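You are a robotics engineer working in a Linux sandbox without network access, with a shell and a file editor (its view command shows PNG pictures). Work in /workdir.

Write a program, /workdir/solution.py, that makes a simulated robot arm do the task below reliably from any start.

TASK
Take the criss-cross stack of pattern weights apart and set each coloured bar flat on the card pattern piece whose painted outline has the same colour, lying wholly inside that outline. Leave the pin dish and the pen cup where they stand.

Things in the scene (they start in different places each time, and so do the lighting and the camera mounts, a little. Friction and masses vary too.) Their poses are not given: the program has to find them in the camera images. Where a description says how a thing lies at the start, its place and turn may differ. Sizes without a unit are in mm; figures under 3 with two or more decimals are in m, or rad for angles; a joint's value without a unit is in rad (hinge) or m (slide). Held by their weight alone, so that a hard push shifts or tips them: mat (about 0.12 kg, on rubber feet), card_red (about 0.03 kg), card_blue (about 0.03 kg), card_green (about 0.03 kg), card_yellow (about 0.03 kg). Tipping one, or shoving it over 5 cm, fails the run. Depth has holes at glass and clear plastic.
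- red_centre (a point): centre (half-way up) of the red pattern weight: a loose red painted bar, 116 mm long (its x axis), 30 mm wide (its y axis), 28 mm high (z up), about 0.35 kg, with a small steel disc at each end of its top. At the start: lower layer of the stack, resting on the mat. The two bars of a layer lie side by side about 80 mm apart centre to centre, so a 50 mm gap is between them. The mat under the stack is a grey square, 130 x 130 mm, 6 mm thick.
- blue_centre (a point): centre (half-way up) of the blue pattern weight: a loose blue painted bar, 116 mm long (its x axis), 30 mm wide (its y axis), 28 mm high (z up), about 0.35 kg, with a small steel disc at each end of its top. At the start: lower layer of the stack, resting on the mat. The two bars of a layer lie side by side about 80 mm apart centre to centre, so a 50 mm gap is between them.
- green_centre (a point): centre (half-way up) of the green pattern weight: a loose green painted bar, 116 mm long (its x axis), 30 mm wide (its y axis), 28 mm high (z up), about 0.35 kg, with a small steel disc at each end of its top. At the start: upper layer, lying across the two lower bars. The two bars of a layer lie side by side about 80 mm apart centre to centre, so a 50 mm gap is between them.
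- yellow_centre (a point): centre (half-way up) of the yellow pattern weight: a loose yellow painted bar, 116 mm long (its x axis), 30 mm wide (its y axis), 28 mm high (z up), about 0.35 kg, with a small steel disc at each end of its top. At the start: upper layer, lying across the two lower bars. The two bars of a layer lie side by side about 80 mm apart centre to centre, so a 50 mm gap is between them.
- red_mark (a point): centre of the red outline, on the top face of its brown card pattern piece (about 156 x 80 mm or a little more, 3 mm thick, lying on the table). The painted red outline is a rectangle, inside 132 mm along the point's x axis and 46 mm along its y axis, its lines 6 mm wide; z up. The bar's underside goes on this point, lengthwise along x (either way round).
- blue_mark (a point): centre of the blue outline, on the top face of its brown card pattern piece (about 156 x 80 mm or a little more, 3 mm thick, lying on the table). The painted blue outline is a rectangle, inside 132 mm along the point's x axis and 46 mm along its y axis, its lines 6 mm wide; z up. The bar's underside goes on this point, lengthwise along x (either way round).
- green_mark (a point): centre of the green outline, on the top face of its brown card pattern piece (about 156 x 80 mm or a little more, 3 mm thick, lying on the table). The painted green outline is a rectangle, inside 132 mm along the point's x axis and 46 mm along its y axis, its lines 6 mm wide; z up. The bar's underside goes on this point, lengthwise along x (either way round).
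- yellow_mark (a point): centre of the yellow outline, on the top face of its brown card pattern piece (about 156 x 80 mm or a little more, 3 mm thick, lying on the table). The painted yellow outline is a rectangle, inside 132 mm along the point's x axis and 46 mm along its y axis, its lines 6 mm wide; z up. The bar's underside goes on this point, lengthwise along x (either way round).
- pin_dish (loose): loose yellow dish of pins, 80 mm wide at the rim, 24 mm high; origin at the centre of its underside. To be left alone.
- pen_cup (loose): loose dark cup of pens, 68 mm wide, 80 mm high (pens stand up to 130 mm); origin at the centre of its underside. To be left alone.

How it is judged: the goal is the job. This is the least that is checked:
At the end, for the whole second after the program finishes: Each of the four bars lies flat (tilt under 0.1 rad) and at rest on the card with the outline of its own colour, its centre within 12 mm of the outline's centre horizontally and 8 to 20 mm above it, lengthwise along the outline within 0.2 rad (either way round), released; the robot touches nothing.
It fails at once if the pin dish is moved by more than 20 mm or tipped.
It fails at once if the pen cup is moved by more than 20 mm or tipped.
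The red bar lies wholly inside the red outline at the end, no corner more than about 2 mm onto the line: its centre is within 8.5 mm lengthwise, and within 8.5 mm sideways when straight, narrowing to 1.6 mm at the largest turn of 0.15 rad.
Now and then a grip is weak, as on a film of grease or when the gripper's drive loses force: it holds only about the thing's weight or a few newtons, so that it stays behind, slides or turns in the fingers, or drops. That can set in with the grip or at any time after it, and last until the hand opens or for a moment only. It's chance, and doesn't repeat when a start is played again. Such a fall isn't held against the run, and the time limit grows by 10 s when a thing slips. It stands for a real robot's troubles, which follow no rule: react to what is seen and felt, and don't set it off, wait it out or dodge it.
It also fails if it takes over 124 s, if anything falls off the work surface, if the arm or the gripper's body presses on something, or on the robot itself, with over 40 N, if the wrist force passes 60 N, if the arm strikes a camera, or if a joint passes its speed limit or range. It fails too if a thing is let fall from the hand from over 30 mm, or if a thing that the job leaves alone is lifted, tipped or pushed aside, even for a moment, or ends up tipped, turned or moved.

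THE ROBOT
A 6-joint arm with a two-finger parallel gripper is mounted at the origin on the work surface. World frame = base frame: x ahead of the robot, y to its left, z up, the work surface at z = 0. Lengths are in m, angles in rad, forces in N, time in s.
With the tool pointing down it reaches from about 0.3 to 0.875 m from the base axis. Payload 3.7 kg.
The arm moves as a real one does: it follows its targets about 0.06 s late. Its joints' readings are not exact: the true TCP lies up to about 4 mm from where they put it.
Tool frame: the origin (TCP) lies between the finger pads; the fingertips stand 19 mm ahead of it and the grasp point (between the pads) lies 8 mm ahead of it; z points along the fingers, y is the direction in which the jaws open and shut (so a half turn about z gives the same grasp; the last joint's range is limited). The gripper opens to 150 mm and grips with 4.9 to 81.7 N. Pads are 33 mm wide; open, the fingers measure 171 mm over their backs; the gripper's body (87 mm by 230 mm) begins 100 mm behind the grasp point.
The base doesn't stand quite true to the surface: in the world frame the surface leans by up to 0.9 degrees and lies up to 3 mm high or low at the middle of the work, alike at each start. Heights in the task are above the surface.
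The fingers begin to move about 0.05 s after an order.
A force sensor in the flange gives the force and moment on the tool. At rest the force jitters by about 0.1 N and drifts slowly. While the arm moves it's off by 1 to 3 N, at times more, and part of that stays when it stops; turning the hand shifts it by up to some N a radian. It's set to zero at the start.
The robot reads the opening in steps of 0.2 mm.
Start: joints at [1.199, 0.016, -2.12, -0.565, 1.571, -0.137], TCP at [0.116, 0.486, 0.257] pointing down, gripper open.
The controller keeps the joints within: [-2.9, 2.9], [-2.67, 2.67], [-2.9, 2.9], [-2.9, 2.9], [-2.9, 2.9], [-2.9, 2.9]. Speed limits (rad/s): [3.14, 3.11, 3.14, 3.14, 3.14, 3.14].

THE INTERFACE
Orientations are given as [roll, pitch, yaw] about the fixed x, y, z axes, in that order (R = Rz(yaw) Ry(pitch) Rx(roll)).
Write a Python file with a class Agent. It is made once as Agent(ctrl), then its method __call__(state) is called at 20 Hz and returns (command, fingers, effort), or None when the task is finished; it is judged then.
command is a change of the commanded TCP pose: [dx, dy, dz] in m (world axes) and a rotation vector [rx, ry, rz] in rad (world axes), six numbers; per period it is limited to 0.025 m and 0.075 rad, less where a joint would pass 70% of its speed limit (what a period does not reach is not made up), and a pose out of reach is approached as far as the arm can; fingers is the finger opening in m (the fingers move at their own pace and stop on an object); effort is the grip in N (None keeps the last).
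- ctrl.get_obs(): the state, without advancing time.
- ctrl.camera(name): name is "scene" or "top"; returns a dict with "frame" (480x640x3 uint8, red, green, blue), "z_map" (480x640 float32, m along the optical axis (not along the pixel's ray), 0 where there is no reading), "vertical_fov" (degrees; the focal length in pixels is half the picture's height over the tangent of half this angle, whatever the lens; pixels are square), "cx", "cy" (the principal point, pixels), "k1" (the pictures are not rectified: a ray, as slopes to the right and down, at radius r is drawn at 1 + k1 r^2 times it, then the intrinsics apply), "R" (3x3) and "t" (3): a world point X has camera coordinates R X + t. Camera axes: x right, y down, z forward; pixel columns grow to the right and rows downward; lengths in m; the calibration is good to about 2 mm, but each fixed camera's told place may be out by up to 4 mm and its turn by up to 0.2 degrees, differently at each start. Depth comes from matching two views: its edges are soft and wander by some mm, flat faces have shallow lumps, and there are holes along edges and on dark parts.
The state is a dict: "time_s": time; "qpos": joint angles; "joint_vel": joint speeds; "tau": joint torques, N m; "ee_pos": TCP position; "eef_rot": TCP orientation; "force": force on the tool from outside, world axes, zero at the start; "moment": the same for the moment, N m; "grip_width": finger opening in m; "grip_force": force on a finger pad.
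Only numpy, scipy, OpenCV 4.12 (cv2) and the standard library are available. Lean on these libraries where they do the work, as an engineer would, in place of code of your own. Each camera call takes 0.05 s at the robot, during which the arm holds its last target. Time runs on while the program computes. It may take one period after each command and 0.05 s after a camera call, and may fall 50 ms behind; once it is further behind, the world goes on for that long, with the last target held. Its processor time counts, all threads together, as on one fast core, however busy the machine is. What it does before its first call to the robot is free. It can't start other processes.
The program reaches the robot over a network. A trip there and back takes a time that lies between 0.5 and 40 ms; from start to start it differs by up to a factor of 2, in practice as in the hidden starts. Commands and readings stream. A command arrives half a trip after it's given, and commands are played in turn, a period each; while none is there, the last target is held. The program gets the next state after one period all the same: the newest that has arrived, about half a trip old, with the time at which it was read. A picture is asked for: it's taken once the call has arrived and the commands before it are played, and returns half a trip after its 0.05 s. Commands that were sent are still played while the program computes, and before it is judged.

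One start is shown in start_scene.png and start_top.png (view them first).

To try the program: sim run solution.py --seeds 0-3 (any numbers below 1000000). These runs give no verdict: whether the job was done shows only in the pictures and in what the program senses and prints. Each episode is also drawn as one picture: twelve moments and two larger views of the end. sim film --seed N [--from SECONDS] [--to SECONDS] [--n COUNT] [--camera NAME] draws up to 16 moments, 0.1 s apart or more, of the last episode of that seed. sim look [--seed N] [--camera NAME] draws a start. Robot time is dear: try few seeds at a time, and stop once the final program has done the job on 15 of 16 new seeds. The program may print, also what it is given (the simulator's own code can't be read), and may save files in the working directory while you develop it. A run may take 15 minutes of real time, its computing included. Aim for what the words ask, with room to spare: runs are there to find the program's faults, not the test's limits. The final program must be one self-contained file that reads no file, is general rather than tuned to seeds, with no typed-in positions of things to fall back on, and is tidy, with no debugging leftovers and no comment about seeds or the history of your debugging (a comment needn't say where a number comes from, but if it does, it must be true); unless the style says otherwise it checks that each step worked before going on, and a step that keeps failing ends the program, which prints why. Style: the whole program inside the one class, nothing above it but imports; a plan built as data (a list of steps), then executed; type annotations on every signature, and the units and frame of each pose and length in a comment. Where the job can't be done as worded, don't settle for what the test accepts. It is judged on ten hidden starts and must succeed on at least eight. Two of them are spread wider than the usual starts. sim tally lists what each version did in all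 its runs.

View /workdir/start_scene.png

View /workdir/start_top.png

```bash
cd /workdir; ls -la; sim --help; sim run --help; sim look --help; python3 -V; nproc
```

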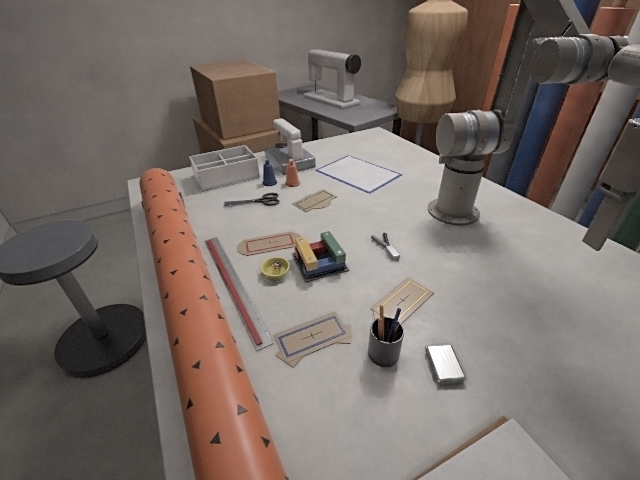

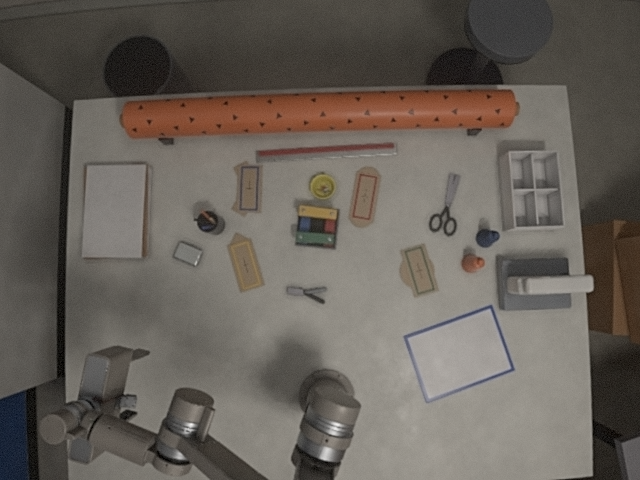

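```text
total 816
drwxr-xr-x  3 agent agent   4096 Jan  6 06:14 .
drwxr-xr-x 23 root  root    4096 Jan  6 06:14 ..
drwxr-xr-x  2 agent agent   4096 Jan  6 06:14 pics
-rw-r--r--  1 agent agent 403652 Jan  1  1970 start_scene.png
-rw-r--r--  1 agent agent 417065 Jan  1  1970 start_top.png
usage: sim [-h] {run,look,film,tally} ...

positional arguments:
  {run,look,film,tally}

options:
  -h, --help            show this help message and exit
usage: sim run [-h] [--seeds SEEDS] [--film] program

positional arguments:
  program

options:
  -h, --help     show this help message and exit
  --seeds SEEDS
  --film
usage: sim look [-h] [--seed SEED] [--camera CAMERA]

options:
  -h, --help       show this help message and exit
  --seed SEED
  --camera CAMERA
Python 3.13.15
4
```

```bash
cd /workdir; mkdir -p data; cat > grab.py <<'E'
import pickle, time, os, glob
class Agent:
    def __init__(s, ctrl):
        s.c=ctrl
    def __call__(s, st):
        d={'st':st,'top':[s.c.camera('top') for _ in range(4)],'scene':[s.c.camera('scene') for _ in range(4)]}
        n=len(glob.glob('data/g*.pkl'))
        name='data/g%d_%d.pkl'%(n,int(abs(d['top'][0]['t'][0])*1e6))
        pickle.dump(d,open(name,'wb'))
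        print(name, st, s.c.get_obs()['time_s'])
        for k in('top','scene'): print({a:b for a,b in d[k][0].items() if a not in('frame','z_map')})
        return None
E
sim run grab.py --seeds 0-7; ls data pics
```

```text
seed 0: ran (1.87 s)
  peaks (forces smoothed over 0.04 s; joint_speed as a share of its limit): {'wrist_N': 0.03, 'joint_speed': 0.0}
  printed:
    data/g0_19681.pkl {'time_s': 0.0, 'qpos': array([ 1.19918943,  0.01618779, -2.11961497, -0.56426793,  1.57080254,
           -0.13683226]), 'joint_vel': array([ 0.0017581 , -0.00321661, -0.00392365, -0.00142796, -0.00254357,
           -0.00017362]), 'tau': array([-7.24905436e-02, -2.09175447e+01,  1.83159574e+01, -4.78509922e+00,
           -9.46339612e-03,  4.53661761e-03]), 'ee_pos': array([0.11624487, 0.48613553, 0.25728224]), 'eef_rot': array([-3.14148577e+00,  7.30751997e-04,  1.33602173e+00]), 'force': array([0., 0., 0.]), 'moment': array([-7.20445265e-05, -1.01368950e-03,  6.13191323e-04]), 'grip_force': 0.0, 'grip_width': 0.149947} 0.5583
    {'vertical_fov': 61.030266155635104, 'cx': 328.25068372689765, 'cy': 239.3132622492307, 'k1': -0.08135549456801665, 'R': array([[-0.0058844 , -0.99992869,  0.01039193],
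           [-0.9940607 ,  0.00471993, -0.10872464],
           [ 0.10866784, -0.01096999, -0.99401759]]), 't': array([-0.0196811 ,  0.5106832 ,  1.20689603])}
    {'vertical_fov': 70.9397740050928, 'cx': 318.70117008210394, 'cy': 235.60062814762895, 'k1': -0.009940685425230416, 'R': array([[-0.89294866,  0.45009346,  0.00765318],
           [ 0.27905875,  0.56681001, -0.77514684],
           [-0.35322642, -0.69003064, -0.63173476]]), 't': array([ 0.44350772, -0.0945923 ,  1.17759742])}
seed 1: ran (1.87 s)
  peaks (forces smoothed over 0.04 s; joint_speed as a share of its limit): {'wrist_N': 0.03, 'joint_speed': 0.0}
  printed:
    data/g3_230.pkl {'time_s': 0.0, 'qpos': array([ 1.19920439,  0.0162015 , -2.11963583, -0.56428282,  1.57080676,
           -0.13679269]), 'joint_vel': array([-0.00052475, -0.00160736, -0.00343676, -0.00019143,  0.00380888,
            0.00270681]), 'tau': array([-7.00224036e-02, -2.09324695e+01,  1.83215906e+01, -4.78340897e+00,
            3.11369587e-03,  1.05828855e-02]), 'ee_pos': array([0.11623461, 0.48613261, 0.25726843]), 'eef_rot': array([-3.14147892e+00,  7.49676215e-04,  1.33599712e+00]), 'force': array([0., 0., 0.]), 'moment': array([0.01174924, 0.00783237, 0.00442724]), 'grip_force': 0.0, 'grip_width': 0.149947} 0.5667
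    {'vertical_fov': 61.030266155635104, 'cx': 328.25068372689765, 'cy': 239.3132622492307, 'k1': -0.08135549456801665, 'R': array([[-0.02011008, -0.9997772 ,  0.00641321],
           [-0.99290023,  0.01921875, -0.11738725],
           [ 0.11723784, -0.00872834, -0.99306551]]), 't': array([2.30603267e-04, 5.08906603e-01, 1.22681567e+00])}
    {'vertical_fov': 70.9397740050928, 'cx': 318.70117008210394, 'cy': 235.60062814762895, 'k1': -0.009940685425230416, 'R': array([[-0.88242136,  0.47042246,  0.00593763],
           [ 0.28990326,  0.55365568, -0.78065453],
           [-0.37052483, -0.68714489, -0.6249346 ]]), 't': array([ 0.43451809, -0.10771969,  1.14828338])}
seed 2: ran (1.82 s)
  peaks (forces smoothed over 0.04 s; joint_speed as a share of its limit): {'wrist_N': 0.03, 'joint_speed': 0.0}
  printed:
    data/g1_30153.pkl {'time_s': 0.0, 'qpos': array([ 1.19922453,  0.01620201, -2.11962621, -0.56426932,  1.57079049,
           -0.13678069]), 'joint_vel': array([-0.00093642, -0.00366846,  0.00148152,  0.00113704,  0.00220931,
           -0.002601  ]), 'tau': array([-7.24496562e-02, -2.09425022e+01,  1.83155126e+01, -4.78532612e+00,
           -8.43064815e-03, -8.21457688e-03]), 'ee_pos': array([0.11622898, 0.48613405, 0.25727001]), 'eef_rot': array([-3.14149446e+00,  7.56241626e-04,  1.33600525e+00]), 'force': array([0., 0., 0.]), 'moment': array([-0.00018036,  0.00170691,  0.00128717]), 'grip_force': 0.0, 'grip_width': 0.149947} 0.5167
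    {'vertical_fov': 61.030266155635104, 'cx': 328.25068372689765, 'cy': 239.3132622492307, 'k1': -0.08135549456801665, 'R': array([[ 0.01501527, -0.99930607,  0.03408681],
           [-0.9935538 , -0.01874244, -0.11180149],
           [ 0.11236278, -0.03218835, -0.99314577]]), 't': array([-0.03015386,  0.5123345 ,  1.23104964])}
    {'vertical_fov': 70.9397740050928, 'cx': 318.70117008210394, 'cy': 235.60062814762895, 'k1': -0.009940685425230416, 'R': array([[-0.88546516,  0.46423023, -0.02101786],
           [ 0.30098524,  0.53846033, -0.78706312],
           [-0.35406121, -0.70324304, -0.61651431]]), 't': array([ 0.46222537, -0.10425524,  1.1794749 ])}
seed 3: ran (1.86 s)
  peaks (forces smoothed over 0.04 s; joint_speed as a share of its limit): {'wrist_N': 0.03, 'joint_speed': 0.0}
  printed:
    data/g2_6502.pkl {'time_s': 0.0, 'qpos': array([ 1.19921002,  0.01619932, -2.11964115, -0.56427102,  1.57082689,
           -0.13680057]), 'joint_vel': array([-0.00148007, -0.00053989, -0.00025649,  0.00179417, -0.00044313,
           -0.00182577]), 'tau': array([-8.19756722e-02, -2.09593580e+01,  1.83129485e+01, -4.77255709e+00,
           -3.05979559e-03, -1.64821435e-03]), 'ee_pos': array([0.11622512, 0.4861302 , 0.2572644 ]), 'eef_rot': array([-3.14145694e+00,  7.61725137e-04,  1.33601063e+00]), 'force': array([0., 0., 0.]), 'moment': array([-0.00924952,  0.00144873,  0.00705114]), 'grip_force': 0.0, 'grip_width': 0.149947} 0.55
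    {'vertical_fov': 61.030266155635104, 'cx': 328.25068372689765, 'cy': 239.3132622492307, 'k1': -0.08135549456801665, 'R': array([[ 2.32482019e-02, -9.99729705e-01, -1.96092755e-04],
           [-9.96168274e-01, -2.31488401e-02, -8.43380171e-02],
           [ 8.43106817e-02,  2.15604864e-03, -9.96437183e-01]]), 't': array([-0.00650274,  0.49115634,  1.24534024])}
    {'vertical_fov': 70.9397740050928, 'cx': 318.70117008210394, 'cy': 235.60062814762895, 'k1': -0.009940685425230416, 'R': array([[-0.88624411,  0.46318722, -0.00538232],
           [ 0.29324897,  0.55202068, -0.78056275],
           [-0.35857554, -0.6933475 , -0.62505426]]), 't': array([ 0.45945953, -0.10079479,  1.17157488])}
seed 4: ran (1.86 s)
  peaks (forces smoothed over 0.04 s; joint_speed as a share of its limit): {'wrist_N': 0.03, 'joint_speed': 0.0}
  printed:
    data/g5_10123.pkl {'time_s': 0.0, 'qpos': array([ 1.19920792,  0.01620213, -2.11963043, -0.56425903,  1.57080988,
           -0.13680159]), 'joint_vel': array([-0.00025348, -0.00140758, -0.00155674, -0.00152758, -0.00131464,
            0.00061164]), 'tau': array([-7.44345649e-02, -2.09513330e+01,  1.83128975e+01, -4.78081261e+00,
           -1.86093511e-02, -6.24429288e-03]), 'ee_pos': array([0.11623077, 0.48612976, 0.2572657 ]), 'eef_rot': array([-3.14147323e+00,  7.68093947e-04,  1.33600955e+00]), 'force': array([0., 0., 0.]), 'moment': array([ 0.00164079, -0.00306883,  0.01436062]), 'grip_force': 0.0, 'grip_width': 0.149947} 0.55
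    {'vertical_fov': 61.030266155635104, 'cx': 328.25068372689765, 'cy': 239.3132622492307, 'k1': -0.08135549456801665, 'R': array([[ 0.0132504 , -0.99990017, -0.00490613],
           [-0.99269768, -0.01256629, -0.11997249],
           [ 0.11989886,  0.00645999, -0.99276509]]), 't': array([-0.01012369,  0.51320119,  1.22979051])}
    {'vertical_fov': 70.9397740050928, 'cx': 318.70117008210394, 'cy': 235.60062814762895, 'k1': -0.009940685425230416, 'R': array([[-0.87431692,  0.48531696, -0.00611314],
           [ 0.30166947,  0.53351598, -0.79016215],
           [-0.38021764, -0.69269628, -0.61286736]]), 't': array([ 0.42080243, -0.10441196,  1.19723669])}
seed 5: ran (1.82 s)
  peaks (forces smoothed over 0.04 s; joint_speed as a share of its limit): {'wrist_N': 0.03, 'joint_speed': 0.0}
  printed:
    data/g4_12298.pkl {'time_s': 0.0, 'qpos': array([ 1.19921114,  0.01618626, -2.11963432, -0.56429383,  1.57081272,
           -0.13682039]), 'joint_vel': array([ 0.00100435,  0.0012947 , -0.00222718, -0.00300046,  0.00122644,
           -0.00022553]), 'tau': array([-7.33087612e-02, -2.09721931e+01,  1.83014975e+01, -4.77556674e+00,
           -2.16641128e-02,  5.28281355e-03]), 'ee_pos': array([0.11623126, 0.48613745, 0.25727904]), 'eef_rot': array([-3.14147678e+00,  7.21364129e-04,  1.33603157e+00]), 'force': array([0., 0., 0.]), 'moment': array([-0.01382052, -0.00486083, -0.00117908]), 'grip_force': 0.0, 'grip_width': 0.149947} 0.5167
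    {'vertical_fov': 61.030266155635104, 'cx': 328.25068372689765, 'cy': 239.3132622492307, 'k1': -0.08135549456801665, 'R': array([[-0.01470933, -0.99958727,  0.02467656],
           [-0.99448869,  0.01206324, -0.10414761],
           [ 0.10380695, -0.0260725 , -0.99425567]]), 't': array([-0.0122984 ,  0.50032203,  1.22386231])}
    {'vertical_fov': 70.9397740050928, 'cx': 318.70117008210394, 'cy': 235.60062814762895, 'k1': -0.009940685425230416, 'R': array([[-0.90512343,  0.42464817,  0.02062775],
           [ 0.24880059,  0.56840492, -0.78422836],
           [-0.34474605, -0.70469127, -0.62012932]]), 't': array([ 0.47286344, -0.06818751,  1.15658576])}
seed 6: ran (1.79 s)
  peaks (forces smoothed over 0.04 s; joint_speed as a share of its limit): {'wrist_N': 0.03, 'joint_speed': 0.0}
  printed:
    data/g6_30744.pkl {'time_s': 0.0, 'qpos': array([ 1.19918809,  0.01618381, -2.11963486, -0.56427744,  1.57078552,
           -0.13678327]), 'joint_vel': array([-0.00167729,  0.00065689, -0.00037456, -0.00178824, -0.00084857,
            0.00085792]), 'tau': array([-7.79737459e-02, -2.09525343e+01,  1.83147596e+01, -4.77014662e+00,
            2.46195779e-03,  5.07336583e-03]), 'ee_pos': array([0.1162474 , 0.48612811, 0.25727651]), 'eef_rot': array([-3.14150179e+00,  7.39420587e-04,  1.33597140e+00]), 'force': array([0., 0., 0.]), 'moment': array([ 0.00170941, -0.00924892,  0.00637747]), 'grip_force': 0.0, 'grip_width': 0.149947} 0.4917
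    {'vertical_fov': 61.030266155635104, 'cx': 328.25068372689765, 'cy': 239.3132622492307, 'k1': -0.08135549456801665, 'R': array([[ 0.0119504 , -0.9998756 ,  0.01029461],
           [-0.9956352 , -0.01285148, -0.09244122],
           [ 0.09256203, -0.00914496, -0.99566492]]), 't': array([-0.03074475,  0.51391773,  1.2277974 ])}
    {'vertical_fov': 70.9397740050928, 'cx': 318.70117008210394, 'cy': 235.60062814762895, 'k1': -0.009940685425230416, 'R': array([[-0.88812521,  0.45959904,  0.0015248 ],
           [ 0.28956063,  0.5621147 , -0.77471395],
           [-0.3569149 , -0.68760147, -0.63231002]]), 't': array([ 0.44171965, -0.10216409,  1.17017937])}
seed 7: ran (1.79 s)
  peaks (forces smoothed over 0.04 s; joint_speed as a share of its limit): {'wrist_N': 0.03, 'joint_speed': 0.0}
  printed:
    data/g7_12532.pkl {'time_s': 0.0, 'qpos': array([ 1.19919357,  0.01620264, -2.11963805, -0.56429958,  1.57081   ,
           -0.13681554]), 'joint_vel': array([-0.00120908, -0.0020646 , -0.00044334,  0.00024326,  0.00294633,
           -0.00208183]), 'tau': array([-7.47301005e-02, -2.09397020e+01,  1.83055344e+01, -4.75929227e+00,
           -1.71516795e-02, -1.58442835e-02]), 'ee_pos': array([0.11624031, 0.48613477, 0.25727034]), 'eef_rot': array([-3.14147752e+00,  7.35955987e-04,  1.33600915e+00]), 'force': array([0., 0., 0.]), 'moment': array([ 0.01089915, -0.00379898, -0.01006323]), 'grip_force': 0.0, 'grip_width': 0.149947} 0.4917
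    {'vertical_fov': 61.030266155635104, 'cx': 328.25068372689765, 'cy': 239.3132622492307, 'k1': -0.08135549456801665, 'R': array([[ 0.02876272, -0.99957799, -0.004068  ],
           [-0.99250286, -0.02807503, -0.11895317],
           [ 0.11878877,  0.00745892, -0.99289153]]), 't': array([-0.01253206,  0.50586174,  1.21010899])}
    {'vertical_fov': 70.9397740050928, 'cx': 318.70117008210394, 'cy': 235.60062814762895, 'k1': -0.009940685425230416, 'R': array([[-0.89103378,  0.45353345, -0.0191368 ],
           [ 0.29106248,  0.53846852, -0.79078081],
           [-0.34834098, -0.71018242, -0.61180021]]), 't': array([ 0.46062759, -0.09317145,  1.13515079])}
8 run
data:
g0_19681.pkl
g1_30153.pkl
g2_6502.pkl
g3_230.pkl
g4_12298.pkl
g5_10123.pkl
g6_30744.pkl
g7_12532.pkl

pics:
```

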